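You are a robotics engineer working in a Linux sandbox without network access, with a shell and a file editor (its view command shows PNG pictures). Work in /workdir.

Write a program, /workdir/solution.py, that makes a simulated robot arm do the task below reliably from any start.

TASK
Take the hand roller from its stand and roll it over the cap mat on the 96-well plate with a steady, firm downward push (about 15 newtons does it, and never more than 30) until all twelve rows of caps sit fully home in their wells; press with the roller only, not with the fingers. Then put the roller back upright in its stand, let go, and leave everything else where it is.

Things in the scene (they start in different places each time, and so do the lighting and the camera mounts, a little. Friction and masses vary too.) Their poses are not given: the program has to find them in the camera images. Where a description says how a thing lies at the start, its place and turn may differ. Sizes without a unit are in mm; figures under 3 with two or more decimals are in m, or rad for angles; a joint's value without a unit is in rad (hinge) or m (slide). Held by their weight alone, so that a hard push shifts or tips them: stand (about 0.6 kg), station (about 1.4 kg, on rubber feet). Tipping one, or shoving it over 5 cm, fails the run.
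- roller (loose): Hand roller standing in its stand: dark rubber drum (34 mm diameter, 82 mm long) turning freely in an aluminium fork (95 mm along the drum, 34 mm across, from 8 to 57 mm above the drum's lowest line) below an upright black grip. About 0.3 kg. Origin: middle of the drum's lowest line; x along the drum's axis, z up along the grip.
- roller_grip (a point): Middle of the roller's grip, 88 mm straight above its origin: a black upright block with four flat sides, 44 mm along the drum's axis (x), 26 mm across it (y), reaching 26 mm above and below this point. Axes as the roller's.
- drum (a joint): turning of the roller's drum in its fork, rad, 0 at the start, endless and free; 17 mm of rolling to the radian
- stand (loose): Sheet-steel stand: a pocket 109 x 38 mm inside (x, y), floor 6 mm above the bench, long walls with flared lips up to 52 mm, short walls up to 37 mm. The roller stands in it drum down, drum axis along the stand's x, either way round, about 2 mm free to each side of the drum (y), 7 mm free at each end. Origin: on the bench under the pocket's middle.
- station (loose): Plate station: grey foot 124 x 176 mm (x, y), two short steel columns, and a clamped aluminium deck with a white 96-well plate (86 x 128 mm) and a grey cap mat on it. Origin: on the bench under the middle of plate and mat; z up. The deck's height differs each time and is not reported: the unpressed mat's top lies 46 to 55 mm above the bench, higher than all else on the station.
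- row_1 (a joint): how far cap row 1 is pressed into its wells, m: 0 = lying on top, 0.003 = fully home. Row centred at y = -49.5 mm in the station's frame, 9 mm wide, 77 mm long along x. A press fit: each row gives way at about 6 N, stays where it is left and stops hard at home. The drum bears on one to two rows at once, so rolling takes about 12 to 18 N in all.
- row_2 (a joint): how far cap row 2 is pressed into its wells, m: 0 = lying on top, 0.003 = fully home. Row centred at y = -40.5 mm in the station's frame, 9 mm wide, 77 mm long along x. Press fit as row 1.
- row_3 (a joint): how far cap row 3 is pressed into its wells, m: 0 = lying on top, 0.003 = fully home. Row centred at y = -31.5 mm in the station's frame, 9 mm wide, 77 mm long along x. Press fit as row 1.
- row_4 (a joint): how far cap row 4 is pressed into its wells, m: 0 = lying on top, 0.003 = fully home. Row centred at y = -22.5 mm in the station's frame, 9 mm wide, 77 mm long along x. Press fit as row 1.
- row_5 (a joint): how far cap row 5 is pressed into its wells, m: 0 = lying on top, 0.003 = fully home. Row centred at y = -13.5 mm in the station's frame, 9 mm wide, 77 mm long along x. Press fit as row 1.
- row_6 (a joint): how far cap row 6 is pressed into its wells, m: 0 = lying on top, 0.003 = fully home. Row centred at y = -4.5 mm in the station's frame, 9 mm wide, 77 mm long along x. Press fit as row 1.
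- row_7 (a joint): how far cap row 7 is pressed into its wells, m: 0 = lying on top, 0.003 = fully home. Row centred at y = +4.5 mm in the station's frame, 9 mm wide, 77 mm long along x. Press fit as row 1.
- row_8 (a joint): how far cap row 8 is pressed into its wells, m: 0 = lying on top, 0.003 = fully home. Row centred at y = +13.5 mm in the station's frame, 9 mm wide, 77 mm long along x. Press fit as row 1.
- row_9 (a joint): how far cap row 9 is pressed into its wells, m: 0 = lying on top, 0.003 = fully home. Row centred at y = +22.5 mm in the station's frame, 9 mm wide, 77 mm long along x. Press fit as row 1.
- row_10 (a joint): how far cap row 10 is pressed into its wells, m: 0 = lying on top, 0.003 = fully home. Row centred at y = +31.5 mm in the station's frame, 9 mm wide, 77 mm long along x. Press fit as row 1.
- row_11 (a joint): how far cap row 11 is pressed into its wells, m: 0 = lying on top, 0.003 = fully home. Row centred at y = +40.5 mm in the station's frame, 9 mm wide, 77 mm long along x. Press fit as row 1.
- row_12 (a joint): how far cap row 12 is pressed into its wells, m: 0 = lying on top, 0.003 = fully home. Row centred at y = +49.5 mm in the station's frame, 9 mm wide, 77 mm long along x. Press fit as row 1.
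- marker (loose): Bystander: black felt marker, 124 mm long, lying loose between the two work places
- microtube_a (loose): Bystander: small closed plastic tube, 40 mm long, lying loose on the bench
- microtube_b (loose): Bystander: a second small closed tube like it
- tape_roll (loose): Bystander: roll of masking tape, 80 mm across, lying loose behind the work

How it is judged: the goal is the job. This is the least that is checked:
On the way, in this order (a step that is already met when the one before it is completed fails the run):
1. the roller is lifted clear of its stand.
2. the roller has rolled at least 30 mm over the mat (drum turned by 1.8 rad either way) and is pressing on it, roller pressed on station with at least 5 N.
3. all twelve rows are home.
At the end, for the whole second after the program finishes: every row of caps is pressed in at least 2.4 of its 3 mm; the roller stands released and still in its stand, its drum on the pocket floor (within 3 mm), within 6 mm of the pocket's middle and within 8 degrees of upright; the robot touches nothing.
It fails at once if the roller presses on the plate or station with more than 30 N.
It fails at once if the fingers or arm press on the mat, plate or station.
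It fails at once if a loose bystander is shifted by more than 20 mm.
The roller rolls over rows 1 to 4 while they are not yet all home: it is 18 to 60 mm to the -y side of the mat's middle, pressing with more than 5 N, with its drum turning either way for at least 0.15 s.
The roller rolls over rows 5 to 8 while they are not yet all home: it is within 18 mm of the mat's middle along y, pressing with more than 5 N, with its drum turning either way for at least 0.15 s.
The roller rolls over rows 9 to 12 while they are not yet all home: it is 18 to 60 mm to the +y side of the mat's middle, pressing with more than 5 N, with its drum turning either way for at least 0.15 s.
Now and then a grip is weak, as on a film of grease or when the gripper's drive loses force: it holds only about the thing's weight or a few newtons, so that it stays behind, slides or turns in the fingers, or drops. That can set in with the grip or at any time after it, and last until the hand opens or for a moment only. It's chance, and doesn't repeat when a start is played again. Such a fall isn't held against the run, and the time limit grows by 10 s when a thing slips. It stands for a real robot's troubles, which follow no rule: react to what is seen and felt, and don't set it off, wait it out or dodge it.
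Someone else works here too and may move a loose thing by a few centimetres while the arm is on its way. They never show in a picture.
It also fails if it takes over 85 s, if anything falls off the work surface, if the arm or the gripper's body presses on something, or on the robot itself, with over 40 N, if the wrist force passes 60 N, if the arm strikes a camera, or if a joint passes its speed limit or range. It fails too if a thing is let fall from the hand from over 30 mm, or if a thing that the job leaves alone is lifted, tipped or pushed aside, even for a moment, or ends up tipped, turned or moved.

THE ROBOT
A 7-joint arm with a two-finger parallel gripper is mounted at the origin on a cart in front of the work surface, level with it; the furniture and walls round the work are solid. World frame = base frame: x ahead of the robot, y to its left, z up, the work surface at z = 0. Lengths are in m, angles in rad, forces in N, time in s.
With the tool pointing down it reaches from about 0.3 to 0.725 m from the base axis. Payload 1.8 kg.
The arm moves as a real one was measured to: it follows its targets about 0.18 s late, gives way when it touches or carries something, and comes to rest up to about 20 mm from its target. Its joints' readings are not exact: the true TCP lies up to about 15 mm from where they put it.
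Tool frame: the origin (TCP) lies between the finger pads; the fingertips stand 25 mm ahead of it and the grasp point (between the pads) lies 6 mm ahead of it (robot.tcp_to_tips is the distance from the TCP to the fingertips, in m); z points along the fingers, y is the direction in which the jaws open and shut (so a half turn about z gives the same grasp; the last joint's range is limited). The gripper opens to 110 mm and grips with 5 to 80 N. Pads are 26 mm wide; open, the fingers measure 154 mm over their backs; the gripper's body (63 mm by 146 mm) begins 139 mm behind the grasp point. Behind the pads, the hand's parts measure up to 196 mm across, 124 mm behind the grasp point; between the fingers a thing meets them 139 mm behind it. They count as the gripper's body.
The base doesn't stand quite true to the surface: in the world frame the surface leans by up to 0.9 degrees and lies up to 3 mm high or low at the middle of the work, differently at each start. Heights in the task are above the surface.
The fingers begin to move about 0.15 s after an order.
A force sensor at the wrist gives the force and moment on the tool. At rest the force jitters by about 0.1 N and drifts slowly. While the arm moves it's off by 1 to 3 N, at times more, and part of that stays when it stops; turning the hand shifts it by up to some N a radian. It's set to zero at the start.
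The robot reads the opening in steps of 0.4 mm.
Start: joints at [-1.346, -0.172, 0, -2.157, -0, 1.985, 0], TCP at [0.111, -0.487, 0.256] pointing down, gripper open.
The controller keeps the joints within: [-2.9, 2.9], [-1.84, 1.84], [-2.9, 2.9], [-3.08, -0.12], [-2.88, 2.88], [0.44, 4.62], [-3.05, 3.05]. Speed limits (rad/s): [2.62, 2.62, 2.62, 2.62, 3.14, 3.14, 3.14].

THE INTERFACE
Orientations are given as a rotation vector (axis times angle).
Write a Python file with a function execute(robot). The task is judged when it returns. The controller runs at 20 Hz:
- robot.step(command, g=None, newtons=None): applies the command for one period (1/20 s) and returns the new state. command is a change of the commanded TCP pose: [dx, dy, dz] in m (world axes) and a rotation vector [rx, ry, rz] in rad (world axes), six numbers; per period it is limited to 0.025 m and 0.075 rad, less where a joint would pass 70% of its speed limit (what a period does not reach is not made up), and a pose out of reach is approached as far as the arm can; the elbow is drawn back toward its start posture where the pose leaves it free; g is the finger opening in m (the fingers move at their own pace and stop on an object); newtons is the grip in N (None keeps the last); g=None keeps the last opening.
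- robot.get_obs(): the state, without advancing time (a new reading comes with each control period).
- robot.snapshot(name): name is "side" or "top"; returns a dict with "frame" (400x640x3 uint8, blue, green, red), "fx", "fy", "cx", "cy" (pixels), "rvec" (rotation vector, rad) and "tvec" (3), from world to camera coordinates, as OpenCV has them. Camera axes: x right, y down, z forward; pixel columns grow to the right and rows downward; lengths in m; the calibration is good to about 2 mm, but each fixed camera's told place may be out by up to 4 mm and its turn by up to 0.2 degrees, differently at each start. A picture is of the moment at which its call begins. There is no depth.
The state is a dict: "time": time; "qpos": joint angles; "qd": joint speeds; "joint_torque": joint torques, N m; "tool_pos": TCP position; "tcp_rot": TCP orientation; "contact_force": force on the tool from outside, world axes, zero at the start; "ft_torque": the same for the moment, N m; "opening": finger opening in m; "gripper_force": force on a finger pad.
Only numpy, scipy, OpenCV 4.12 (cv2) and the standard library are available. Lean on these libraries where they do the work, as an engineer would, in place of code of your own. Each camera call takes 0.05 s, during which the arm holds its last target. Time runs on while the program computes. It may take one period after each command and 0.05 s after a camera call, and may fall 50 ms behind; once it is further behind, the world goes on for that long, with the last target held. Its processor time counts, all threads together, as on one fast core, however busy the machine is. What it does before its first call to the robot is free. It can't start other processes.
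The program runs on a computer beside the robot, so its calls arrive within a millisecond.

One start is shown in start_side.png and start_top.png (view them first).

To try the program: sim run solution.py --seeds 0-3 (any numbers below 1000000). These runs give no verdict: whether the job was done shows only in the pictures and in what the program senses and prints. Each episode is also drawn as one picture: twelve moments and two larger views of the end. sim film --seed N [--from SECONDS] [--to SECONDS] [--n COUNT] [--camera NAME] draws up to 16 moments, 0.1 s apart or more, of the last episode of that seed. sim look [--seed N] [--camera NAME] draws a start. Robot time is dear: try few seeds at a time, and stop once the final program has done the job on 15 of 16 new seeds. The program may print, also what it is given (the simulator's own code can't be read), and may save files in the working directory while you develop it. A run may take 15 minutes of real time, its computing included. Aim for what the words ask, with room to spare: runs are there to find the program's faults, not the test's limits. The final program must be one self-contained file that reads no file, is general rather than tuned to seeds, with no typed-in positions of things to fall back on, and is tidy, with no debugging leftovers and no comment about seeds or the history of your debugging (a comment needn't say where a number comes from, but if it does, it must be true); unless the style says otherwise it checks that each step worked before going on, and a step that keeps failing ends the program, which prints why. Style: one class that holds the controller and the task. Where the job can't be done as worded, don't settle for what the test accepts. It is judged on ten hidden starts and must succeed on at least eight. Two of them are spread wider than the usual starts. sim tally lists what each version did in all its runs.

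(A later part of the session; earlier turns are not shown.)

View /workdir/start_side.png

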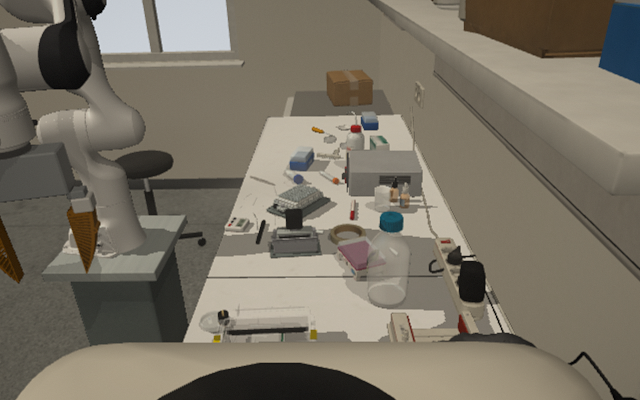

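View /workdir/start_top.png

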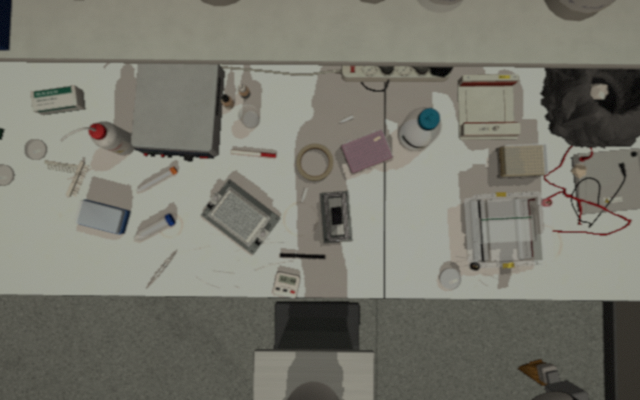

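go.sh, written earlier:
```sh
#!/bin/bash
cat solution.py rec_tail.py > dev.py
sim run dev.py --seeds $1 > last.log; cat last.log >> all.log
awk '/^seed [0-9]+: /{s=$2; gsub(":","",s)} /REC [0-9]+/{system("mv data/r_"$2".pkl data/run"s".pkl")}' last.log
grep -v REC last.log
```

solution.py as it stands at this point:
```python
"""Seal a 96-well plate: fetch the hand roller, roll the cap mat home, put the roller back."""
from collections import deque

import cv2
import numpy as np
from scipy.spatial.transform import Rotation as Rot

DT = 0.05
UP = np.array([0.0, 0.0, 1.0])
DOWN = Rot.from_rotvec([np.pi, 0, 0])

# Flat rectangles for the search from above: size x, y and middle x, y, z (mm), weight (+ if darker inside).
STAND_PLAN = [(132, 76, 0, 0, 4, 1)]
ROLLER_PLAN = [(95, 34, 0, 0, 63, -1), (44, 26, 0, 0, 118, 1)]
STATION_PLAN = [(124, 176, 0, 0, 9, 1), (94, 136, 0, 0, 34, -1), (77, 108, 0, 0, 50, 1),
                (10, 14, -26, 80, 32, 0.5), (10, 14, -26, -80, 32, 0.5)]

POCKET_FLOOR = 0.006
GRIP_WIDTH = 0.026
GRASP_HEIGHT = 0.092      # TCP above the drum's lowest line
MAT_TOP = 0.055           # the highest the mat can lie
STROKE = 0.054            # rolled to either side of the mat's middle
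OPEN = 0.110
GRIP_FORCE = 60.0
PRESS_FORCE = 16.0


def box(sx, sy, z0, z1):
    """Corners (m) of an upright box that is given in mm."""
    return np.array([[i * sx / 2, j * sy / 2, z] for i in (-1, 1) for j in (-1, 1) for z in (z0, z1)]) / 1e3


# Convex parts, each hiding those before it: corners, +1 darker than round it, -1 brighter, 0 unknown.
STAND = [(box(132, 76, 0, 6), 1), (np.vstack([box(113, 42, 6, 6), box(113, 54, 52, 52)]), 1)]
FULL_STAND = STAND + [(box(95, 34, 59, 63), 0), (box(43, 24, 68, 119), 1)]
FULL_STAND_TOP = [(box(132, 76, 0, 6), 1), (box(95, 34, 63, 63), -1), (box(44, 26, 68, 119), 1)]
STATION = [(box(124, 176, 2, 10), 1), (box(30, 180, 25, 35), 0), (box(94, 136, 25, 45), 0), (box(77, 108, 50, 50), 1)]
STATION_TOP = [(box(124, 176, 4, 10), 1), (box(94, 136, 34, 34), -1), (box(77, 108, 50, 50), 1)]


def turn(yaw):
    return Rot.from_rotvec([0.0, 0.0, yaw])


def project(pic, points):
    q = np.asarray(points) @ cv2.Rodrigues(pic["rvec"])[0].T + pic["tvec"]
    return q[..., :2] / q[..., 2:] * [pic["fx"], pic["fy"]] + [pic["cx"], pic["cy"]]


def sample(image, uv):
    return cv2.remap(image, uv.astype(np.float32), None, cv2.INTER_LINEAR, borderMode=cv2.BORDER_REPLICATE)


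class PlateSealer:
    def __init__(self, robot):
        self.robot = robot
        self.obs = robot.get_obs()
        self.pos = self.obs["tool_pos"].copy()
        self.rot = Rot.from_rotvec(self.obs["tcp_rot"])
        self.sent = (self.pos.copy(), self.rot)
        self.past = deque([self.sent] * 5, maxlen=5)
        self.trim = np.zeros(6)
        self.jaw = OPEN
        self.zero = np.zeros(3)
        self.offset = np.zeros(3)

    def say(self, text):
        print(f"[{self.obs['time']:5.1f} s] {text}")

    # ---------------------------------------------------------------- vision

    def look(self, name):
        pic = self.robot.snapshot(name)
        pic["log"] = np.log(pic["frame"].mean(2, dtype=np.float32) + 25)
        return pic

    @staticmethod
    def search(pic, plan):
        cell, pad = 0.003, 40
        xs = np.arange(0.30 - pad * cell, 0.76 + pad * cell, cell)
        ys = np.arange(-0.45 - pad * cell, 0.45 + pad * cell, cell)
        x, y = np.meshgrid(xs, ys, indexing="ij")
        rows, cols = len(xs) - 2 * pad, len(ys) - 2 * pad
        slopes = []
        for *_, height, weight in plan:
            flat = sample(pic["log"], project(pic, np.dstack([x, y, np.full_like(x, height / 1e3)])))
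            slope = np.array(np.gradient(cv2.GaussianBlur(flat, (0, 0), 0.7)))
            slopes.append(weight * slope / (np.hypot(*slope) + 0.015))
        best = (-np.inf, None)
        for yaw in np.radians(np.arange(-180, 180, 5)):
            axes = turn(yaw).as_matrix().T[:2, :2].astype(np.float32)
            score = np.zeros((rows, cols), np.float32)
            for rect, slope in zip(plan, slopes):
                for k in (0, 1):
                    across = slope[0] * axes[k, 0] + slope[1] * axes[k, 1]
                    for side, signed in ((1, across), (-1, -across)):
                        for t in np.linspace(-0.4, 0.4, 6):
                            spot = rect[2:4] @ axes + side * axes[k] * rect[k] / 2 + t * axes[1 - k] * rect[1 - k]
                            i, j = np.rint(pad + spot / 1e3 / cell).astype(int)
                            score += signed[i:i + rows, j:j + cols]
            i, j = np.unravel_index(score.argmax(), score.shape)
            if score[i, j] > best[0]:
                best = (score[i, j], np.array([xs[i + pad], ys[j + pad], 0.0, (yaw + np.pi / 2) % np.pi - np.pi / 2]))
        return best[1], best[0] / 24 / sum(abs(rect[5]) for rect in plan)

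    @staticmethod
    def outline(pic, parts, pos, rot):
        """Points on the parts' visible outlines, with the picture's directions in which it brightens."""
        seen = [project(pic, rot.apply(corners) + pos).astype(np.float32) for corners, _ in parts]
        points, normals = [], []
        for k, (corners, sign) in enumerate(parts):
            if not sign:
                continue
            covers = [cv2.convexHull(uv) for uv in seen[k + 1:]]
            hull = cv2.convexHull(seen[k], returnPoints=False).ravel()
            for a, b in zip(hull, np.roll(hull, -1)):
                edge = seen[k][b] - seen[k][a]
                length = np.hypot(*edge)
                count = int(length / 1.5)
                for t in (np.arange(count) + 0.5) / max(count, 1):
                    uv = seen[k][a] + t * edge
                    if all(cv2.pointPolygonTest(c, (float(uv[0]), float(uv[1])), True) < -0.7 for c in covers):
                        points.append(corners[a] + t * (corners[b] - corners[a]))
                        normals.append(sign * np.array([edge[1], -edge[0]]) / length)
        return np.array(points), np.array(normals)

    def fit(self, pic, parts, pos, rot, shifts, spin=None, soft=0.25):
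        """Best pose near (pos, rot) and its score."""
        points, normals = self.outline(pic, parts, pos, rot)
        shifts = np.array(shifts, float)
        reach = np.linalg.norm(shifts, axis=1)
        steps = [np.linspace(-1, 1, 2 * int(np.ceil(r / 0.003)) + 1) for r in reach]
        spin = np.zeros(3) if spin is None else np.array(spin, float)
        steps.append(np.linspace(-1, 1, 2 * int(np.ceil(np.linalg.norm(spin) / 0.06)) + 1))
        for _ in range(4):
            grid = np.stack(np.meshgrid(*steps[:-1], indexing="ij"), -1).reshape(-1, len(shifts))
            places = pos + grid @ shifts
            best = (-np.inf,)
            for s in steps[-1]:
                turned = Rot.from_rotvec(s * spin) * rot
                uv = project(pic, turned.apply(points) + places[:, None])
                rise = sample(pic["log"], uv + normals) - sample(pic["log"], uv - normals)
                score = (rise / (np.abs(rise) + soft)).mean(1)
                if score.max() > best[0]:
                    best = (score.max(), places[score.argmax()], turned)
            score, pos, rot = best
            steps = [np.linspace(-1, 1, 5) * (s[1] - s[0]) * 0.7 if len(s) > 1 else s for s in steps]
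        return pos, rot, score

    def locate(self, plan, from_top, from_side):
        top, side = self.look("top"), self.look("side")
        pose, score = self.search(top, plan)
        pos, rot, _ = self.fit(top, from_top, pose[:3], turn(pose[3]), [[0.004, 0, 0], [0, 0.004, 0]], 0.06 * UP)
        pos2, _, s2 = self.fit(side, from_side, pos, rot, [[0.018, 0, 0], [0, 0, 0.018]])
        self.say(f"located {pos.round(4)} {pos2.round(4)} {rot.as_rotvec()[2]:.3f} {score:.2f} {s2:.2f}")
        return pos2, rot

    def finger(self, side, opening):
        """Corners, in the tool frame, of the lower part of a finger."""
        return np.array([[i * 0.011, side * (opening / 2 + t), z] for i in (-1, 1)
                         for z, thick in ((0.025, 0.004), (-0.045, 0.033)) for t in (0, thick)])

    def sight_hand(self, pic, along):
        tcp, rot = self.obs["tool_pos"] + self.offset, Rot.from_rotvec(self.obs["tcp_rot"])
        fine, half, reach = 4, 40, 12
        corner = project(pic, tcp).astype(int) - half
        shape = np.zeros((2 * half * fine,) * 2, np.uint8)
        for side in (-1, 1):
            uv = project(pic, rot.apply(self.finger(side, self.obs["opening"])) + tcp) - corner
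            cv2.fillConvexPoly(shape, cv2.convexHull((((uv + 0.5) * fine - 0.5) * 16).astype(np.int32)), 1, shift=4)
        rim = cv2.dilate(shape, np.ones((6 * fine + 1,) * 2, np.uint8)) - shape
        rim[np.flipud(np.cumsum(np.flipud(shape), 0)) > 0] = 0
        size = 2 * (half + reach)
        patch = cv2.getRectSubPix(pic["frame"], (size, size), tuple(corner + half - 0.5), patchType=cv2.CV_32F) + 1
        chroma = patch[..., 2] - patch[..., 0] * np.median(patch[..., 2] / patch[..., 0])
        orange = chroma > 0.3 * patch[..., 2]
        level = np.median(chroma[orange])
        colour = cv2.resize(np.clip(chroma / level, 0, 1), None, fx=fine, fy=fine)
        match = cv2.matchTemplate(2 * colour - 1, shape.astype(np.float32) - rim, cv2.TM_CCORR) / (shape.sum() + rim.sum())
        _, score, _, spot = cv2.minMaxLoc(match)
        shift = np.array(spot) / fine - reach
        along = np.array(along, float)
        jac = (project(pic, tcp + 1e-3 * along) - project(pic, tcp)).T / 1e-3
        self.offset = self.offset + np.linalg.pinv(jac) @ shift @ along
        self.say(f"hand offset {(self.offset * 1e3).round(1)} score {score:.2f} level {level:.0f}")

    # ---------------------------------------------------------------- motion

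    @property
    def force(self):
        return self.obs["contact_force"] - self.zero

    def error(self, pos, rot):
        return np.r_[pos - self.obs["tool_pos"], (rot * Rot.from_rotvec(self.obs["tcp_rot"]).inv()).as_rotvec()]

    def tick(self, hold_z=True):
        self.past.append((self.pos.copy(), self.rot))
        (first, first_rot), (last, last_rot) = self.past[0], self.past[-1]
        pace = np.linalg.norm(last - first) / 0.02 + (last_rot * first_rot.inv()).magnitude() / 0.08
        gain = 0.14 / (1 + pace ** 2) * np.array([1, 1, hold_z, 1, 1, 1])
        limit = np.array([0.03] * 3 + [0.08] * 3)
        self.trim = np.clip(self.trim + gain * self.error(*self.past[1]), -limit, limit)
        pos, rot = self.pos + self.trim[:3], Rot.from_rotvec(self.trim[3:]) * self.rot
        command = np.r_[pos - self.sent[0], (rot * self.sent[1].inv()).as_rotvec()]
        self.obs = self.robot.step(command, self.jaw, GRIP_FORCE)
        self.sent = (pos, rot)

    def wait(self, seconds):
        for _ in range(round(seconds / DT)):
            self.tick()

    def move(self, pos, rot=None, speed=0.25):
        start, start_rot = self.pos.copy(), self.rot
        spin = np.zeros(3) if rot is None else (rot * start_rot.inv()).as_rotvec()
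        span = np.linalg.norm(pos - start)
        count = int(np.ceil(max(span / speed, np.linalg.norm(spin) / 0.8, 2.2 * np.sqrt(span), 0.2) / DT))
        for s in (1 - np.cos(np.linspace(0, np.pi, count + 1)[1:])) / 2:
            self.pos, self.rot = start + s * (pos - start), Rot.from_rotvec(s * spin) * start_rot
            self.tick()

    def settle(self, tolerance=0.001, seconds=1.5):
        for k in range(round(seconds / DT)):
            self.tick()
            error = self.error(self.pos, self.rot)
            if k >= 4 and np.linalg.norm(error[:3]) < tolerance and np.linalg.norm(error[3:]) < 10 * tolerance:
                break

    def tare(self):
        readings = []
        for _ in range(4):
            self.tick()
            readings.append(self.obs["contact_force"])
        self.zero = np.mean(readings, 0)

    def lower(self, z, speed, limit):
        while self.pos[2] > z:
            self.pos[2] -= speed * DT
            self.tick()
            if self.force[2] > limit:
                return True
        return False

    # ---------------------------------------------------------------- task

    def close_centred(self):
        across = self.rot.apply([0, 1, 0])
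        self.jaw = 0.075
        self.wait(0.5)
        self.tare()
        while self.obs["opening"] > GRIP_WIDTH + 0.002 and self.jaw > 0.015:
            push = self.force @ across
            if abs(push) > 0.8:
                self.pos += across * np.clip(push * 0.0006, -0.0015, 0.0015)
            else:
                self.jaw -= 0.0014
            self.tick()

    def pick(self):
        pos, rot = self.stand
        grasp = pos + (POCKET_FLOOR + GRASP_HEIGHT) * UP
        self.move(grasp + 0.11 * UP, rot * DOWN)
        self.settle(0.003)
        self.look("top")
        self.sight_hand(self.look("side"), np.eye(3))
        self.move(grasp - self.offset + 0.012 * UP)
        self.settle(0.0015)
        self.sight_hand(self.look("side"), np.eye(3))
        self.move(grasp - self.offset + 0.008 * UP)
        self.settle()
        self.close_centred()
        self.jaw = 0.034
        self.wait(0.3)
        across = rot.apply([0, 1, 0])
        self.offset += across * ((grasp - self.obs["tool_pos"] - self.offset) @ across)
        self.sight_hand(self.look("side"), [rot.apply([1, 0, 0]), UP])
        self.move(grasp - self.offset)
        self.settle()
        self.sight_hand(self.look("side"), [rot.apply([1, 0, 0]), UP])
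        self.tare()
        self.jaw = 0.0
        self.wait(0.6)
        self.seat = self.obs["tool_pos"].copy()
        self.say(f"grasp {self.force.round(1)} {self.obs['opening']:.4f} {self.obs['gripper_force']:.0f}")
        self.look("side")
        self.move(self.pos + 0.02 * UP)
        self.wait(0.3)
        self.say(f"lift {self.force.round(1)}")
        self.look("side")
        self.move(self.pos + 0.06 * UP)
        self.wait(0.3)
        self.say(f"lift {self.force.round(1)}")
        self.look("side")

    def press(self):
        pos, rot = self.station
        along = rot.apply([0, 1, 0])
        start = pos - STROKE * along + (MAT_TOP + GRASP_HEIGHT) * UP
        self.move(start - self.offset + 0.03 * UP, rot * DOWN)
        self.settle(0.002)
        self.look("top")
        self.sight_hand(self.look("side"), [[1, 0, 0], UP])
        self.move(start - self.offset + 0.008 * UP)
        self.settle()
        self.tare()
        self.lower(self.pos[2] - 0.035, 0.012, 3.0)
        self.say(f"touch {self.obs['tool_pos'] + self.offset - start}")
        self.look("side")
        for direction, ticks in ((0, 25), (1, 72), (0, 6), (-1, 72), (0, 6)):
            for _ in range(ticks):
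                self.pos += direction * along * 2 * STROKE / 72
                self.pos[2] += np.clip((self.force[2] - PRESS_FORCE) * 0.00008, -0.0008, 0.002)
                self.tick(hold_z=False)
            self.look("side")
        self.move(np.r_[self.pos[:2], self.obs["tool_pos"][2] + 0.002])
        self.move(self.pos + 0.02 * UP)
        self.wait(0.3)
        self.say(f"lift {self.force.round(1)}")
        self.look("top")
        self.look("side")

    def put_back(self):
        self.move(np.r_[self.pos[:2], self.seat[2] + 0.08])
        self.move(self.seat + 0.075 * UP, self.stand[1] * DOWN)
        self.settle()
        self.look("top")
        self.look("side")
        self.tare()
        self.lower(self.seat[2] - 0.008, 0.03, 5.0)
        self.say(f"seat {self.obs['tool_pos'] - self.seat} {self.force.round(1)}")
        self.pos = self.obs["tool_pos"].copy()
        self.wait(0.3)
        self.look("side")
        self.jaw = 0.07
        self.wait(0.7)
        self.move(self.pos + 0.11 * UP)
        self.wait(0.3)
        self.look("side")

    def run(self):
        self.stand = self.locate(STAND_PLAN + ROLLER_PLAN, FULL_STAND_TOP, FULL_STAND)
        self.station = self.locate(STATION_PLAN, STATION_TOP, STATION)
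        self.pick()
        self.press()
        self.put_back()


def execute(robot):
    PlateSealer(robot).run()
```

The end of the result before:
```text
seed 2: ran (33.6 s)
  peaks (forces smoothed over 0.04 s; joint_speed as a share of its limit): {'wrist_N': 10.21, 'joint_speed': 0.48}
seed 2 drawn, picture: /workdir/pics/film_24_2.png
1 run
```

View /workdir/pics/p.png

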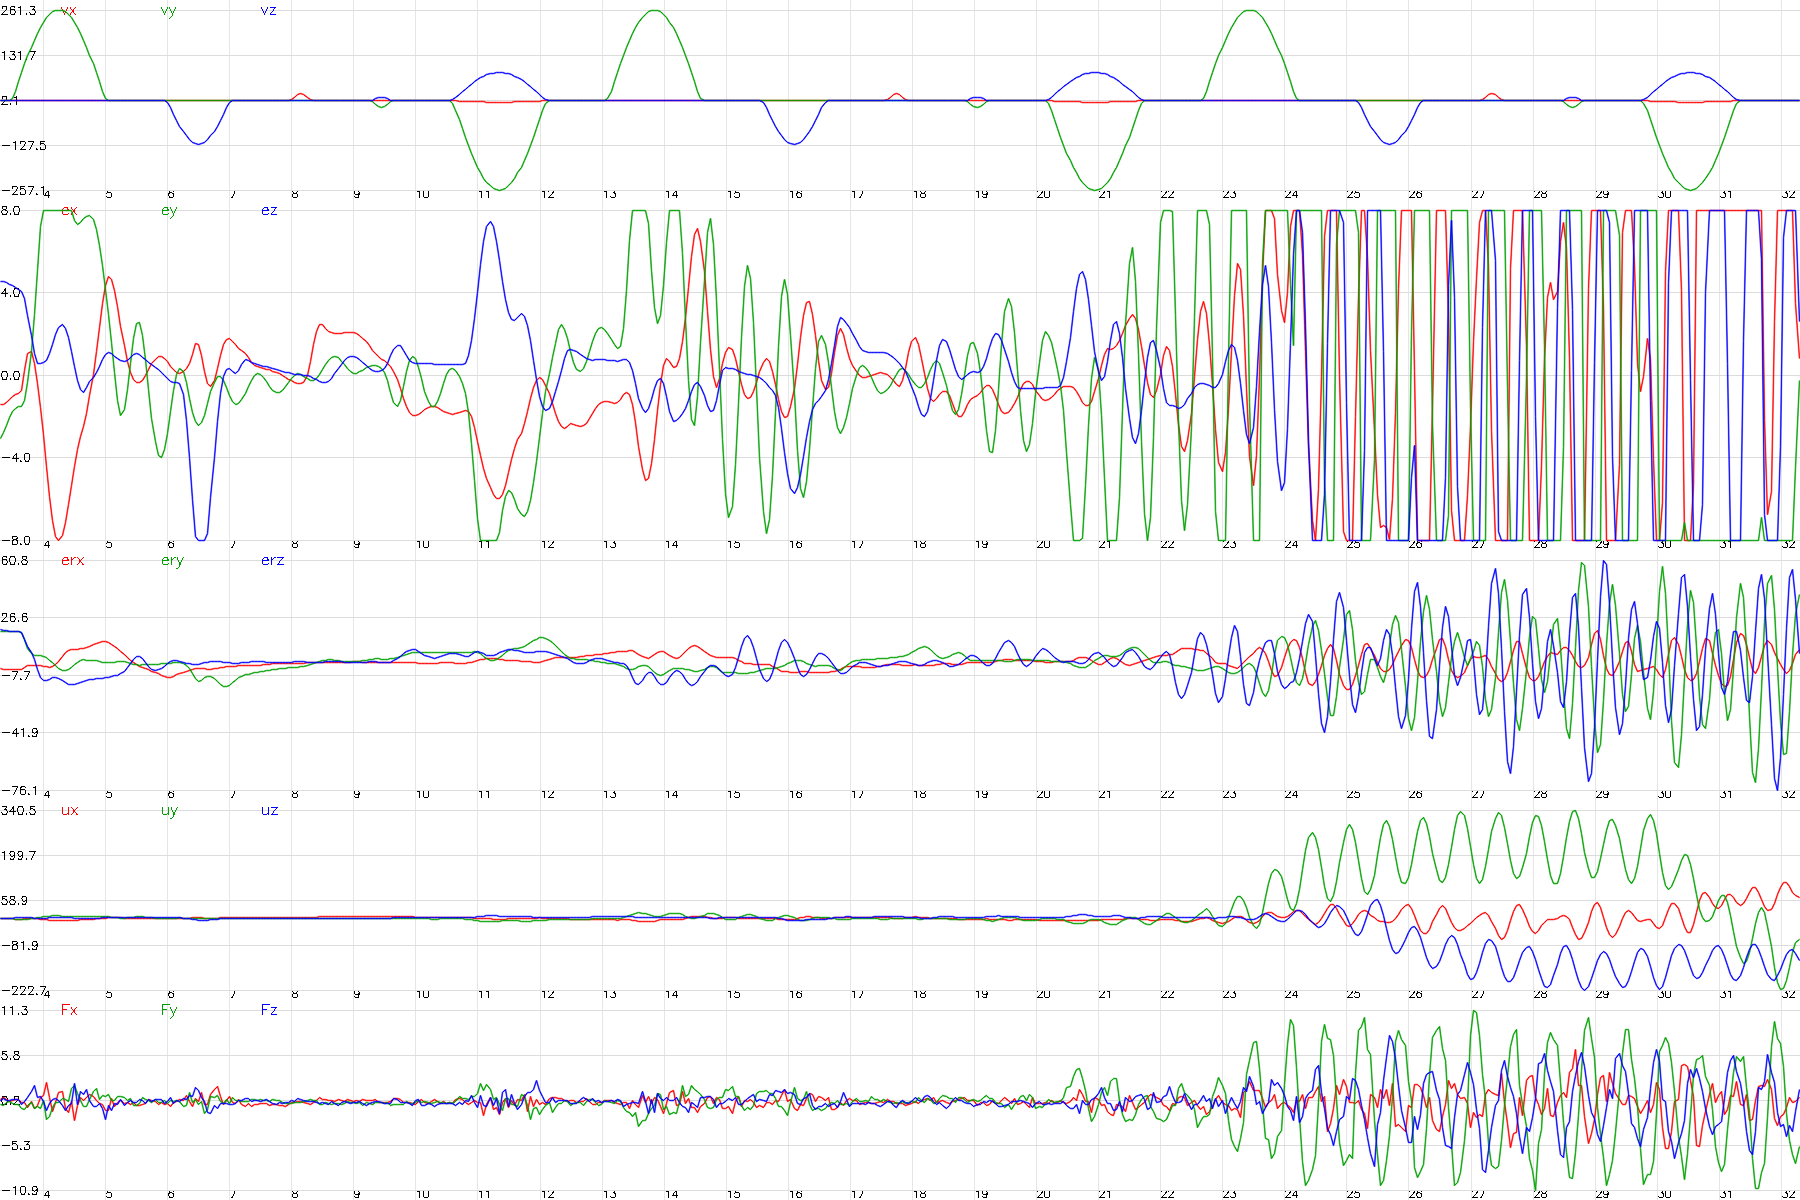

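```bash
cd /workdir; python3 - <<'E'
s=open('solution.py').read()
a=s.index("    def locate(self")
s=s[:a]+'''    def locate(self, plan, from_top, from_side):
        top, side = self.look("top"), self.look("side")
        pose, score = self.search(top, plan)
        pos, rot, _ = self.fit(top, from_top, pose[:3], turn(pose[3]), [[0.004, 0, 0], [0, 0.004, 0]], 0.06 * UP)
        pos2, _, s2 = self.fit(side, from_side, pos, rot, [[0.018, 0, 0], [0, 0, 0.018]])
        self.say(f"located {pos.round(4)} {pos2.round(4)} {rot.as_rotvec()[2]:.3f} {score:.2f} {s2:.2f}")
        return pos2, rot

    def fingers(self, pic):
        """Corners of the lower part of the far and the near finger, as the camera sees them."""
        tcp, rot = self.obs["tool_pos"] + self.offset, Rot.from_rotvec(self.obs["tcp_rot"])
        wedge = np.array([[i * 0.011, self.obs["opening"] / 2 + t, z] for i in (-1, 1)
                          for z, thick in ((0.025, 0.004), (-0.045, 0.033)) for t in (0, thick)])
        both = [tcp + rot.apply(wedge * [1, side, 1]) for side in (-1, 1)]
        return sorted(both, key=lambda corners: -np.linalg.norm(corners[0] - viewpoint(pic)))

    def sight_hand(self, pic, along):
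        tcp = self.obs["tool_pos"] + self.offset
        fine, half, reach = 4, 40, 12
        corner = project(pic, tcp).astype(int) - half
        far, near = np.zeros((2,) + (2 * half * fine,) * 2, np.uint8)
        for mask, corners in zip((far, near), self.fingers(pic)):
            uv = (project(pic, corners) - corner + 0.5) * fine - 0.5
            cv2.fillConvexPoly(mask, cv2.convexHull((uv * 16).astype(np.int32)), 1, shift=4)
        rim = cv2.dilate(near, np.ones((6 * fine + 1,) * 2, np.uint8))
        rim[np.flipud(np.cumsum(np.flipud(near | far), 0)) > 0] = 0
        size = 2 * (half + reach)
        patch = cv2.getRectSubPix(pic["frame"], (size, size), tuple(corner + half - 0.5), patchType=cv2.CV_32F) + 1
        chroma = patch[..., 2] - patch[..., 0] * np.median(patch[..., 2] / patch[..., 0])
        orange = chroma > 0.3 * patch[..., 2]
        level = np.median(chroma[orange])
        colour = cv2.resize(np.clip(chroma / level, 0, 1), None, fx=fine, fy=fine)
        match = cv2.matchTemplate(2 * colour - 1, near.astype(np.float32) - rim, cv2.TM_CCORR) / (near.sum() + rim.sum())
        _, score, _, spot = cv2.minMaxLoc(match)
        shift = np.array(spot) / fine - reach
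        along = np.array(along, float)
        jac = (project(pic, tcp + 1e-3 * along) - project(pic, tcp)).T / 1e-3
        self.offset = self.offset + np.linalg.pinv(jac) @ shift @ along
        self.say(f"hand offset {(self.offset * 1e3).round(1)} score {score:.2f}")

    def sight_roller(self, pic):
        hand = Rot.from_rotvec(self.obs["tcp_rot"]) * DOWN
        tcp = self.obs["tool_pos"] + self.offset
        view = hand.inv().apply(viewpoint(pic) - tcp)
        ring = np.array([[0, np.cos(a), 1 + np.sin(a)] for a in np.arange(12) * np.pi / 6]) * DRUM_RADIUS
        hidden = np.outer((DRUM_RADIUS - np.sign(view[1]) * ring[:, 1]) * abs(view[0] / view[1]), [1, 0, 0])
        end = np.sign(view[0]) * np.array([1, 0, 0])
        drum = np.vstack([ring - 0.041 * end, ring + (0.041 - hidden) * end])
        finger = hand.inv().apply(self.fingers(pic)[1] - tcp)
        drop = GRASP_HEIGHT * UP
        parts = [(drum - drop, 1), (box(43, 24, 62, 113) - drop, 1), (finger, 0)]
        pos, rot, score = self.fit(pic, parts, tcp, hand, hand.apply([[0.009, 0, 0], [0, 0, 0.03]]), hand.apply([0, 0.36, 0]))
        origin = hand.inv().apply(pos - tcp - rot.apply(drop))
        self.say(f"roller in hand {((origin + drop) * 1e3).round(1)} pitch {(hand.inv() * rot).as_rotvec()[1]:.3f} score {score:.2f}")
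        return origin, hand.inv() * rot, score

    def has_moved(self, thing, parts):
        pic = self.look("side")
        self.look("top")
        pos, rot = thing
        here = self.fit(pic, parts, pos, rot, [[0.002, 0, 0], [0, 0.002, 0]], soft=0.12)[2]
        best, _, score = self.fit(pic, parts, pos, rot, [[0.05, 0, 0], [0, 0.05, 0]], 0.24 * UP, soft=0.12)
        self.say(f"moved? {((best - pos) * 1e3).round(1)} {here:.2f} {score:.2f}")
        return np.linalg.norm(best - pos) > 0.009 and score > 1.1 * here

    # ---------------------------------------------------------------- motion

    @property
    def force(self):
        return self.obs["contact_force"] - self.zero[:3]

    @property
    def side_force(self):
        """Sideways force near the tool's end, from the moment, which is far steadier than the force."""
        return np.cross(UP, self.obs["ft_torque"] - self.zero[3:]) / LEVER

    def error(self, pos, rot):
        return np.r_[pos - self.obs["tool_pos"], (rot * Rot.from_rotvec(self.obs["tcp_rot"]).inv()).as_rotvec()]

    def tick(self):
        self.past.append((self.pos.copy(), self.rot))
        (first, first_rot), (last, last_rot) = self.past[0], self.past[-1]
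        pace = np.linalg.norm(last - first) / 0.015 + (last_rot * first_rot.inv()).magnitude() / 0.06
        error = (2 * self.error(*self.past[0]) + self.error(*self.past[1])) / 3
        for axis in self.yielding:
            error[:3] -= axis * (error[:3] @ axis)
        self.trim = np.clip(self.trim + 0.11 / (1 + pace ** 2) * error, -TRIM_LIMIT, TRIM_LIMIT)
        boost = self.trim + np.clip(GAIN * error, -TRIM_LIMIT, TRIM_LIMIT)
        pos, rot = self.pos + boost[:3], Rot.from_rotvec(boost[3:]) * self.rot
        command = np.r_[pos - self.sent[0], (rot * self.sent[1].inv()).as_rotvec()]
        self.obs = self.robot.step(command, self.jaw, GRIP_FORCE)
        self.sent = (pos, rot)

    def wait(self, seconds):
        for _ in range(round(seconds / DT)):
            self.tick()

    def move(self, pos, rot=None, speed=0.25):
        start, start_rot = self.pos.copy(), self.rot
        spin = np.zeros(3) if rot is None else (rot * start_rot.inv()).as_rotvec()
        span = np.linalg.norm(pos - start)
        count = int(np.ceil(max(span / speed, np.linalg.norm(spin) / 0.7, 2.8 * np.sqrt(span), 0.2) / DT))
        for s in (1 - np.cos(np.linspace(0, np.pi, count + 1)[1:])) / 2:
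            self.pos, self.rot = start + s * (pos - start), Rot.from_rotvec(s * spin) * start_rot
            self.tick()

    def settle(self, tolerance=0.0015, seconds=1.2):
        for k in range(round(seconds / DT)):
            self.tick()
            error = self.error(self.pos, self.rot)
            if k >= 4 and np.linalg.norm(error[:3]) < tolerance and np.linalg.norm(error[3:]) < 7 * tolerance:
                break

    def tare(self):
        readings = []
        for _ in range(4):
            self.tick()
            readings.append(np.r_[self.obs["contact_force"], self.obs["ft_torque"]])
        self.zero = np.mean(readings, 0)

    def lower(self, z, speed, limit, give=None):
        while self.pos[2] > z:
            self.pos[2] -= speed * DT
            if give is not None:
                push = self.side_force @ give
                self.pos += give * (push - np.clip(push, -0.5, 0.5)) * 0.0003
            self.tick()
            if self.force[2] > limit:
                return True
        return False

    def stay(self):
        """Make the place the hand has reached its target."""
        self.pos = self.obs["tool_pos"].copy()
        self.past.extend([(self.pos.copy(), self.rot)] * 5)

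    # ---------------------------------------------------------------- task

    def close_centred(self):
        across = self.rot.apply([0, 1, 0])
        self.tare()
        while self.obs["opening"] > GRIP_WIDTH + 0.006 and self.jaw > 0.02:
            push = self.side_force @ across
            if abs(push) > 0.3:
                self.pos += across * np.clip(push * 0.0008, -0.001, 0.001)
            else:
                self.jaw = max(self.jaw - 0.0016, GRIP_WIDTH + 0.001)
            self.tick()

    def step_back(self, thing):
        bearing = np.arctan2(thing[0][1], thing[0][0])
        bearing -= np.sign(bearing) * 0.65
        self.move(np.array([0.42 * np.cos(bearing), 0.42 * np.sin(bearing), 0.30]))
        self.wait(0.3)

    def pick(self):
        while True:
            pos, rot = self.stand
            grasp = pos + (POCKET_FLOOR + GRASP_HEIGHT) * UP
            self.move(grasp + 0.09 * UP, rot * DOWN)
            self.settle(0.004, 0.5)
            if not self.has_moved(self.stand, FULL_STAND):
                break
            self.step_back(self.stand)
            self.stand = self.locate(STAND_PLAN + ROLLER_PLAN, FULL_STAND_TOP, FULL_STAND)
        self.sight_hand(self.look("side"), np.eye(3))
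        self.jaw = 0.08
        self.move(grasp - self.offset + 0.008 * UP, speed=0.08)
        self.jaw = 0.07
        self.settle()
        self.close_centred()
        across = rot.apply([0, 1, 0])
        self.offset += across * ((grasp - self.pos - self.offset) @ across)
        self.sight_hand(self.look("side"), [rot.apply([1, 0, 0]), UP])
        self.move(grasp - self.offset)
        self.settle()
        self.tare()
        self.jaw = 0.02
        self.wait(0.5)
        self.seat = self.obs["tool_pos"].copy()
        self.say(f"grasp {self.force.round(1)} {self.side_force.round(1)} {self.obs['opening']:.4f} {self.obs['gripper_force']:.0f}")
        self.look("side")
        self.move(self.pos + 0.02 * UP)
        self.wait(0.3)
        self.say(f"lift {self.force.round(1)}")
        self.look("side")
        self.move(self.pos + 0.06 * UP)
        self.wait(0.2)
        self.say(f"lift {self.force.round(1)}")
        self.check_hold()

    def check_hold(self):
        pic = self.look("side")
        self.sight_hand(pic, [[1, 0, 0], UP])
        return self.sight_roller(pic)

    def bear_down(self, newtons):
        axis = self.yielding[1]
        self.pos[2] += np.clip((self.force[2] - newtons) * 0.0002, -0.0015, 0.004)
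        self.pos += axis * np.clip((self.force @ axis) * 0.0001, -0.0005, 0.0005)
        self.tick()

    def place(self):
        pos, rot = self.station
        return (self.obs["tool_pos"] + self.offset - pos) @ rot.apply([0, 1, 0])

    def roll(self, way, limit, feel_from=None):
        along = way * self.station[1].apply([0, 1, 0])
        start = way * self.place()
        rows, rising, extreme = [], False, None
        heights = deque(maxlen=12)
        for _ in range(240):
            at = way * self.place()
            drag = -self.side_force @ along
            heights.append(self.obs["tool_pos"][2])
            if extreme is None or at < start + 0.003:
                extreme = drag
            elif rising:
                extreme = max(extreme, drag)
                if drag < extreme - 0.9:
                    rising, extreme = False, drag
            else:
                extreme = min(extreme, drag)
                if drag > extreme + 1.2:
                    rising, extreme = True, drag
                    rows.append(at)
            if at > way * limit - 0.003:
                break
            if feel_from is not None and at > max([way * feel_from] + rows) + 0.0112:
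                break
            if at > start + 0.015 and heights[-1] < heights[0] - 0.0005 and drag < -1:
                self.say("edge")
                break
            if self.force[2] > 11:
                self.pos += along * 0.022 * DT
            self.bear_down(PRESS_FORCE)
        self.pos -= along * ((self.pos - self.obs["tool_pos"]) @ along)
        self.say(f"rolled {way} to {way * at * 1e3:.1f} rows {(way * np.array(rows) * 1e3).round(1)}")
        return [way * at for at in rows]

    def press(self):
        while True:
            pos, rot = self.station
            start = pos + LANDING * rot.apply([0, 1, 0]) + (MAT_TOP + GRASP_HEIGHT) * UP
            self.move(start - self.offset + 0.03 * UP, rot * DOWN)
            self.settle(0.004, 0.5)
            if not self.has_moved(self.station, STATION):
                break
            self.step_back(self.station)
            self.station = self.locate(STATION_PLAN, STATION_TOP, STATION)
        self.check_hold()
        self.move(start - self.offset + 0.010 * UP)
        self.settle()
        self.tare()
        self.lower(self.pos[2] - 0.04, 0.015, 3.0)
        self.say(f"touch {self.obs['tool_pos'] + self.offset - start}")
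        self.yielding = [UP, rot.apply([1, 0, 0])]
        for _ in range(22):
            self.bear_down(PRESS_FORCE)
        landing = self.place()
        middle = self.roll(1, 0.07, 0.018)[-1] - LAST_ROW
        self.roll(-1, middle - 0.0495, landing)
        self.roll(1, landing)
        for _ in range(16):
            self.bear_down(1.0)
        self.yielding = []
        self.stay()
        self.check_hold()
        self.move(self.pos + 0.025 * UP)
        self.wait(0.2)
        self.say(f"lift {self.force.round(1)}")
        self.look("top")
        self.check_hold()

    def put_back(self):
        self.move(self.seat + 0.075 * UP, self.stand[1] * DOWN)
        self.settle()
        self.has_moved(self.stand, STAND)
        self.check_hold()
        self.tare()
        self.lower(self.seat[2] - 0.015, 0.03, 5.0, self.rot.apply([0, 1, 0]))
        self.say(f"seat {(1e3 * (self.obs['tool_pos'] - self.seat)).round(1)} {self.force.round(1)}")
        self.stay()
        self.wait(0.3)
        self.look("side")
        self.jaw = 0.07
        self.wait(0.5)
        self.move(self.pos + 0.11 * UP)
        self.wait(0.3)
        self.look("side")

    def run(self):
        self.stand = self.locate(STAND_PLAN + ROLLER_PLAN, FULL_STAND_TOP, FULL_STAND)
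        self.station = self.locate(STATION_PLAN, STATION_TOP, STATION)
        self.pick()
        self.press()
        self.put_back()


def execute(robot):
    PlateSealer(robot).run()
'''
s=s.replace("self.zero = np.zeros(3)","self.zero = np.zeros(6)\n        self.yielding = []")
s=s.replace("def sample(",'''def viewpoint(pic):
    return -cv2.Rodrigues(pic["rvec"])[0].T @ pic["tvec"]


def sample(''')
s=s.replace("STROKE = 0.054            # rolled to either side of the mat's middle","""LANDING = -0.028
LAST_ROW = 0.036
DRUM_RADIUS = 0.017
LEVER = 0.33
GAIN = np.array([0.7, 0.35, 0.55, 0.5, 0.5, 0.4])
TRIM_LIMIT = np.array([0.025] * 3 + [0.08] * 3)""")
open('solution.py','w').write(s)
E
./go.sh 0-3
```

```text
seed 0: ran (38.09 s, 0.39 s of it while the program computed)
  peaks (forces smoothed over 0.04 s; joint_speed as a share of its limit): {'wrist_N': 22.84, 'joint_speed': 0.29}
  printed:
    [  0.0 s] located [0.4942 0.2467 0.    ] [0.4886 0.2467 0.0016] 0.205 0.78 0.52
    [  0.0 s] located [ 0.5357 -0.2514  0.    ] [ 0.5329 -0.2514  0.0026] -0.423 0.76 0.38
    [  4.1 s] moved? [-0.3 15.2  0. ] 0.54 0.56
    [  4.1 s] hand offset [-8.7 -0.8 -1.2] score 0.87
    [  8.1 s] hand offset [-7.9 -0.7 -2.1] score 0.86
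    [ 10.3 s] grasp [-1.6 -1.1  3.4] [-2.  -1.4  0. ] 0.0239 60
    [ 11.1 s] lift [-0.8 -1.5 -5.8]
    [ 12.0 s] lift [-1.6 -0.3 -4.1]
    [ 12.0 s] hand offset [-6.3 -0.7 -2.2] score 0.85
    [ 12.0 s] roller in hand [-0.1 -0.   4.1] pitch 0.009 score 0.79
    [ 14.5 s] moved? [3.2 1.5 0. ] 0.40 0.41
    [ 14.5 s] hand offset [-2.3 -0.7  4. ] score 0.87
    [ 14.5 s] roller in hand [5.6 0.  3.4] pitch -0.029 score 0.74
    [ 17.4 s] touch [-0.00056832  0.00052056 -0.00524033]
    [ 21.7 s] rolled 1 to 39.9 rows [-25.3 -16.6  -6.8   2.6  11.4  21.   28.5]
    [ 26.2 s] rolled -1 to -54.3 rows [ -0.2 -38.7 -47.8]
    [ 27.5 s] rolled 1 to -30.7 rows []
    [ 28.3 s] hand offset [-5.1 -0.7  3.4] score 0.87
    [ 28.3 s] roller in hand [ 4.7 -0.   2.8] pitch -0.018 score 0.74
    [ 29.0 s] lift [ 0.6 -0.2  0.3]
    [ 29.0 s] hand offset [-5.1 -0.7  5.3] score 0.87
    [ 29.0 s] roller in hand [5.1 0.  2.9] pitch -0.021 score 0.71
    [ 31.6 s] moved? [  2.8 -14.7   0. ] 0.38 0.44
    [ 31.6 s] hand offset [-6.2 -0.7 -3. ] score 0.86
    [ 31.6 s] roller in hand [-0.9  0.   3.7] pitch 0.022 score 0.78
    [ 34.6 s] seat [-0.2 -0.1 -0. ] [-4.3 -0.9 14.4]
seed 1: ran (38.22 s, 0.47 s of it while the program computed)
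  peaks (forces smoothed over 0.04 s; joint_speed as a share of its limit): {'wrist_N': 15.63, 'joint_speed': 0.19}
  printed:
    [  0.0 s] located [ 0.4888 -0.2587  0.    ] [ 0.4933 -0.2587 -0.0061] -0.085 0.80 0.54
    [  0.0 s] located [0.5666 0.2155 0.    ] [ 0.571   0.2155 -0.0054] 0.059 0.71 0.60
    [  2.8 s] moved? [0.2 0.8 0. ] 0.57 0.57
    [  2.8 s] hand offset [-3.3 -1.6 -2.2] score 0.75
    [  7.3 s] hand offset [-3.4  6.3 -4.3] score 0.81
    [  9.5 s] grasp [-0.1  0.2  0.8] [-0.5 -0.2  0. ] 0.0239 60
    [ 10.3 s] lift [ 2.8  0.6 -5.8]
    [ 11.2 s] lift [ 1.7  1.9 -4.9]
    [ 11.2 s] hand offset [-2.2  6.3 -4.4] score 0.84
    [ 11.2 s] roller in hand [3. 0. 5.] pitch 0.000 score 0.74
    [ 13.6 s] moved? [ 2.1 -0.5  0. ] 0.53 0.54
    [ 13.6 s] hand offset [-3.8  6.3 -9.2] score 0.79
    [ 13.6 s] roller in hand [-0.1  0.   4.3] pitch 0.015 score 0.79
    [ 16.9 s] touch [-0.00146229 -0.00076497 -0.00716311]
    [ 21.5 s] rolled 1 to 49.7 rows [-15.5  -8.9   0.3   9.1  19.   27.   38. ]
    [ 25.9 s] rolled -1 to -45.4 rows [-13.1 -22.7 -30.3 -39.1]
    [ 27.0 s] rolled 1 to -26.9 rows []
    [ 27.8 s] hand offset [-3.8  6.3 -7.5] score 0.78
    [ 27.8 s] roller in hand [-0.5 -0.   5.1] pitch 0.021 score 0.81
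    [ 28.5 s] lift [0.7 0.3 1.1]
    [ 28.5 s] hand offset [-3.8  6.3 -5.1] score 0.80
    [ 28.5 s] roller in hand [-1.6  0.   4.8] pitch 0.024 score 0.79
    [ 31.7 s] moved? [3.6 4.5 0. ] 0.57 0.57
    [ 31.7 s] hand offset [-2.6  6.3 -3.1] score 0.84
    [ 31.7 s] roller in hand [3.8 0.  4.3] pitch -0.016 score 0.75
    [ 34.8 s] seat [-0.1  0.  -0.1] [-1.7  0.1 13.2]
seed 2: stopped at 85.00 s: out of time (85.0 s, 4.53 s of it while the program computed)
  peaks (forces smoothed over 0.04 s; joint_speed as a share of its limit): {'wrist_N': 4.73, 'joint_speed': 0.3}; upsets: ['station was moved 19 mm at 13.2 s']
  printed:
    [  0.0 s] located [0.4897 0.2181 0.    ] [ 0.4829  0.2181 -0.0037] -0.397 0.82 0.46
    [  0.0 s] located [ 0.5113 -0.1318  0.    ] [ 0.5083 -0.1318 -0.0053] -0.085 0.68 0.43
    [  4.0 s] moved? [-0.6  1.7  0. ] 0.53 0.54
    [  4.0 s] hand offset [-8.6 -0.5  0.3] score 0.81
    [  8.0 s] hand offset [-9.3 -0.2  1. ] score 0.84
    [ 10.3 s] grasp [-1.6 -0.1  1.5] [-1.7 -0.2  0. ] 0.0239 60
    [ 11.0 s] lift [ 1.  -1.1 -4.6]
    [ 12.0 s] lift [ 0.9  0.1 -3. ]
    [ 12.0 s] hand offset [-9.3 -0.2  1. ] score 0.85
    [ 12.0 s] roller in hand [5.4 0.  7.8] pitch -0.018 score 0.77
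    [ 14.1 s] moved? [18.1  1.7  0. ] 0.41 0.60
    [ 16.3 s] located [ 0.5277 -0.1405  0.    ] [ 0.5254 -0.1405 -0.006 ] -0.089 0.68 0.42
    [ 18.6 s] moved? [ 0.8 11.3  0. ] 0.47 0.59
    [ 20.8 s] located [ 0.5278 -0.1405  0.    ] [ 0.5253 -0.1405 -0.0061] -0.090 0.69 0.42
    [ 23.1 s] moved? [ 0.9 11.2  0. ] 0.48 0.58
    [ 25.4 s] located [ 0.5277 -0.1405  0.    ] [ 0.5254 -0.1405 -0.006 ] -0.089 0.68 0.42
    [ 27.7 s] moved? [ 1.2 11.4  0. ] 0.47 0.58
    [ 29.9 s] located [ 0.5278 -0.1405  0.    ] [ 0.5253 -0.1405 -0.0061] -0.090 0.68 0.42
    [ 32.2 s] moved? [ 1.  11.4  0. ] 0.49 0.58
    [ 34.3 s] located [ 0.5278 -0.1405  0.    ] [ 0.5253 -0.1405 -0.0059] -0.090 0.68 0.42
    [ 36.6 s] moved? [ 1.1 11.1  0. ] 0.47 0.59
    [ 38.8 s] located [ 0.5278 -0.1405  0.    ] [ 0.5253 -0.1405 -0.0061] -0.090 0.68 0.42
    [ 41.1 s] moved? [ 0.9 11.4  0. ] 0.48 0.58
    [ 43.3 s] located [ 0.5278 -0.1405  0.    ] [ 0.5253 -0.1405 -0.0061] -0.090 0.68 0.42
    [ 45.6 s] moved? [ 0.7 11.   0. ] 0.48 0.57
    [ 47.8 s] located [ 0.5278 -0.1405  0.    ] [ 0.5253 -0.1405 -0.0061] -0.090 0.68 0.42
    [ 50.1 s] moved? [ 1.  11.3  0. ] 0.48 0.58
    [ 52.4 s] located [ 0.5278 -0.1405  0.    ] [ 0.5253 -0.1405 -0.0061] -0.090 0.69 0.42
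    [ 54.7 s] moved? [ 1.  11.3  0. ] 0.48 0.59
    [ 56.9 s] located [ 0.5277 -0.1405  0.    ] [ 0.5254 -0.1405 -0.006 ] -0.089 0.69 0.42
    [ 59.2 s] moved? [ 1.  11.1  0. ] 0.47 0.58
    [ 61.3 s] located [ 0.5278 -0.1405  0.    ] [ 0.5254 -0.1405 -0.0061] -0.089 0.68 0.42
    [ 63.6 s] moved? [ 0.8 11.3  0. ] 0.48 0.59
    [ 65.8 s] located [ 0.5278 -0.1405  0.    ] [ 0.5253 -0.1405 -0.0061] -0.090 0.68 0.42
    [ 68.2 s] moved? [ 1.  11.4  0. ] 0.48 0.58
    [ 70.4 s] located [ 0.5278 -0.1405  0.    ] [ 0.5253 -0.1405 -0.0061] -0.090 0.69 0.42
    [ 72.7 s] moved? [ 1.3 11.4  0. ] 0.48 0.59
    [ 74.9 s] located [ 0.5278 -0.1405  0.    ] [ 0.5253 -0.1405 -0.0061] -0.090 0.68 0.42
    [ 77.2 s] moved? [ 0.9 11.   0. ] 0.47 0.58
    [ 79.4 s] located [ 0.5277 -0.1405  0.    ] [ 0.5254 -0.1405 -0.006 ] -0.089 0.68 0.42
    [ 81.7 s] moved? [ 1.3 11.3  0. ] 0.48 0.58
    [ 83.9 s] located [ 0.5278 -0.1405  0.    ] [ 0.5253 -0.1405 -0.0061] -0.090 0.69 0.42
seed 3: stopped at 85.00 s: out of time (85.0 s, 3.82 s of it while the program computed)
  peaks (forces smoothed over 0.04 s; joint_speed as a share of its limit): {'wrist_N': 5.15, 'joint_speed': 0.25}; upsets: ['station was moved 25 mm at 11.5 s']
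  printed:
    [  0.0 s] located [ 0.4182 -0.1617  0.    ] [ 0.4213 -0.1617 -0.0083] -0.305 0.78 0.61
    [  0.0 s] located [0.5509 0.1596 0.    ] [ 0.5537  0.1596 -0.006 ] -0.053 0.70 0.57
    [  2.8 s] moved? [-0.7  4.4  0. ] 0.47 0.48
    [  2.8 s] hand offset [-3.4 -2.  -3.2] score 0.82
    [  6.8 s] hand offset [-3.4 -2.  -1. ] score 0.85
    [  9.1 s] grasp [-0.9  0.5  0.6] [-1.  0.  0.] 0.0239 60
    [  9.8 s] lift [ 1.7  1.7 -4.9]
    [ 10.8 s] lift [ 0.7  1.8 -4.5]
    [ 10.8 s] hand offset [-2.2 -2.  -1. ] score 0.88
    [ 10.8 s] roller in hand [5.2 0.  5.2] pitch -0.044 score 0.74
    [ 12.8 s] moved? [-12.3  29.5   0. ] -0.07 0.62
    [ 14.9 s] located [0.5385 0.181  0.    ] [ 0.542   0.181  -0.0061] -0.056 0.69 0.60
    [ 17.2 s] moved? [ 0.6 11.4  0. ] 0.51 0.61
    [ 19.3 s] located [0.5385 0.1809 0.    ] [ 0.5422  0.1809 -0.0064] -0.056 0.69 0.60
    [ 21.5 s] moved? [-0.2 11.3  0. ] 0.50 0.61
    [ 23.6 s] located [0.5385 0.1809 0.    ] [ 0.5419  0.1809 -0.0061] -0.056 0.69 0.60
    [ 25.9 s] moved? [ 0.2 11.5  0. ] 0.52 0.62
    [ 28.0 s] located [0.5385 0.1809 0.    ] [ 0.542   0.1809 -0.0064] -0.056 0.69 0.60
    [ 30.2 s] moved? [-0.1 11.4  0. ] 0.50 0.61
    [ 32.3 s] located [0.5385 0.1809 0.    ] [ 0.5419  0.1809 -0.0064] -0.057 0.69 0.60
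    [ 34.6 s] moved? [-0.1 10.6  0. ] 0.51 0.63
    [ 36.7 s] located [0.5386 0.1808 0.    ] [ 0.5421  0.1808 -0.006 ] -0.053 0.69 0.60
    [ 39.0 s] moved? [-0.3 10.2  0. ] 0.52 0.61
    [ 41.1 s] located [0.5385 0.1808 0.    ] [ 0.542   0.1808 -0.0061] -0.053 0.69 0.60
    [ 43.3 s] moved? [ 0.  10.6  0. ] 0.52 0.61
    [ 45.4 s] located [0.5385 0.1808 0.    ] [ 0.5421  0.1808 -0.0062] -0.056 0.69 0.60
    [ 47.6 s] moved? [-0.1 10.7  0. ] 0.51 0.62
    [ 49.8 s] located [0.5385 0.1809 0.    ] [ 0.5419  0.1809 -0.0064] -0.057 0.69 0.60
    [ 52.0 s] moved? [ 0.2 10.4  0. ] 0.51 0.63
    [ 54.1 s] located [0.5385 0.1809 0.    ] [ 0.5419  0.1809 -0.0064] -0.057 0.69 0.60
    [ 56.3 s] moved? [0.  9.7 0. ] 0.51 0.62
    [ 58.4 s] located [0.5385 0.1809 0.    ] [ 0.542   0.1809 -0.0062] -0.058 0.69 0.60
    [ 60.7 s] moved? [-0.2 10.7  0. ] 0.51 0.61
    [ 62.8 s] located [0.5385 0.1809 0.    ] [ 0.542   0.1809 -0.0063] -0.053 0.69 0.60
    [ 65.0 s] moved? [-0.1 10.7  0. ] 0.51 0.61
    [ 67.1 s] located [0.5385 0.1809 0.    ] [ 0.5422  0.1809 -0.0064] -0.056 0.69 0.60
    [ 69.4 s] moved? [ 0.1 11.2  0. ] 0.50 0.61
    [ 71.5 s] located [0.5386 0.181  0.    ] [ 0.542   0.181  -0.0062] -0.056 0.69 0.60
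    [ 73.7 s] moved? [-0.1 10.7  0. ] 0.51 0.62
    [ 75.8 s] located [0.5385 0.1809 0.    ] [ 0.5419  0.1809 -0.0061] -0.053 0.69 0.60
    [ 78.1 s] moved? [ 0.6 10.9  0. ] 0.51 0.62
    [ 80.2 s] located [0.5385 0.1809 0.    ] [ 0.542   0.1809 -0.0064] -0.056 0.69 0.60
    [ 82.4 s] moved? [-0.1 10.8  0. ] 0.50 0.62
    [ 84.5 s] located [0.5386 0.181  0.    ] [ 0.542   0.181  -0.0062] -0.056 0.69 0.60
seed 0 drawn, picture: /workdir/pics/film_28_0.png
seed 1 drawn, picture: /workdir/pics/film_28_1.png
seed 2 drawn, picture: /workdir/pics/film_28_2.png
seed 3 drawn, picture: /workdir/pics/film_28_3.png
4 run
```

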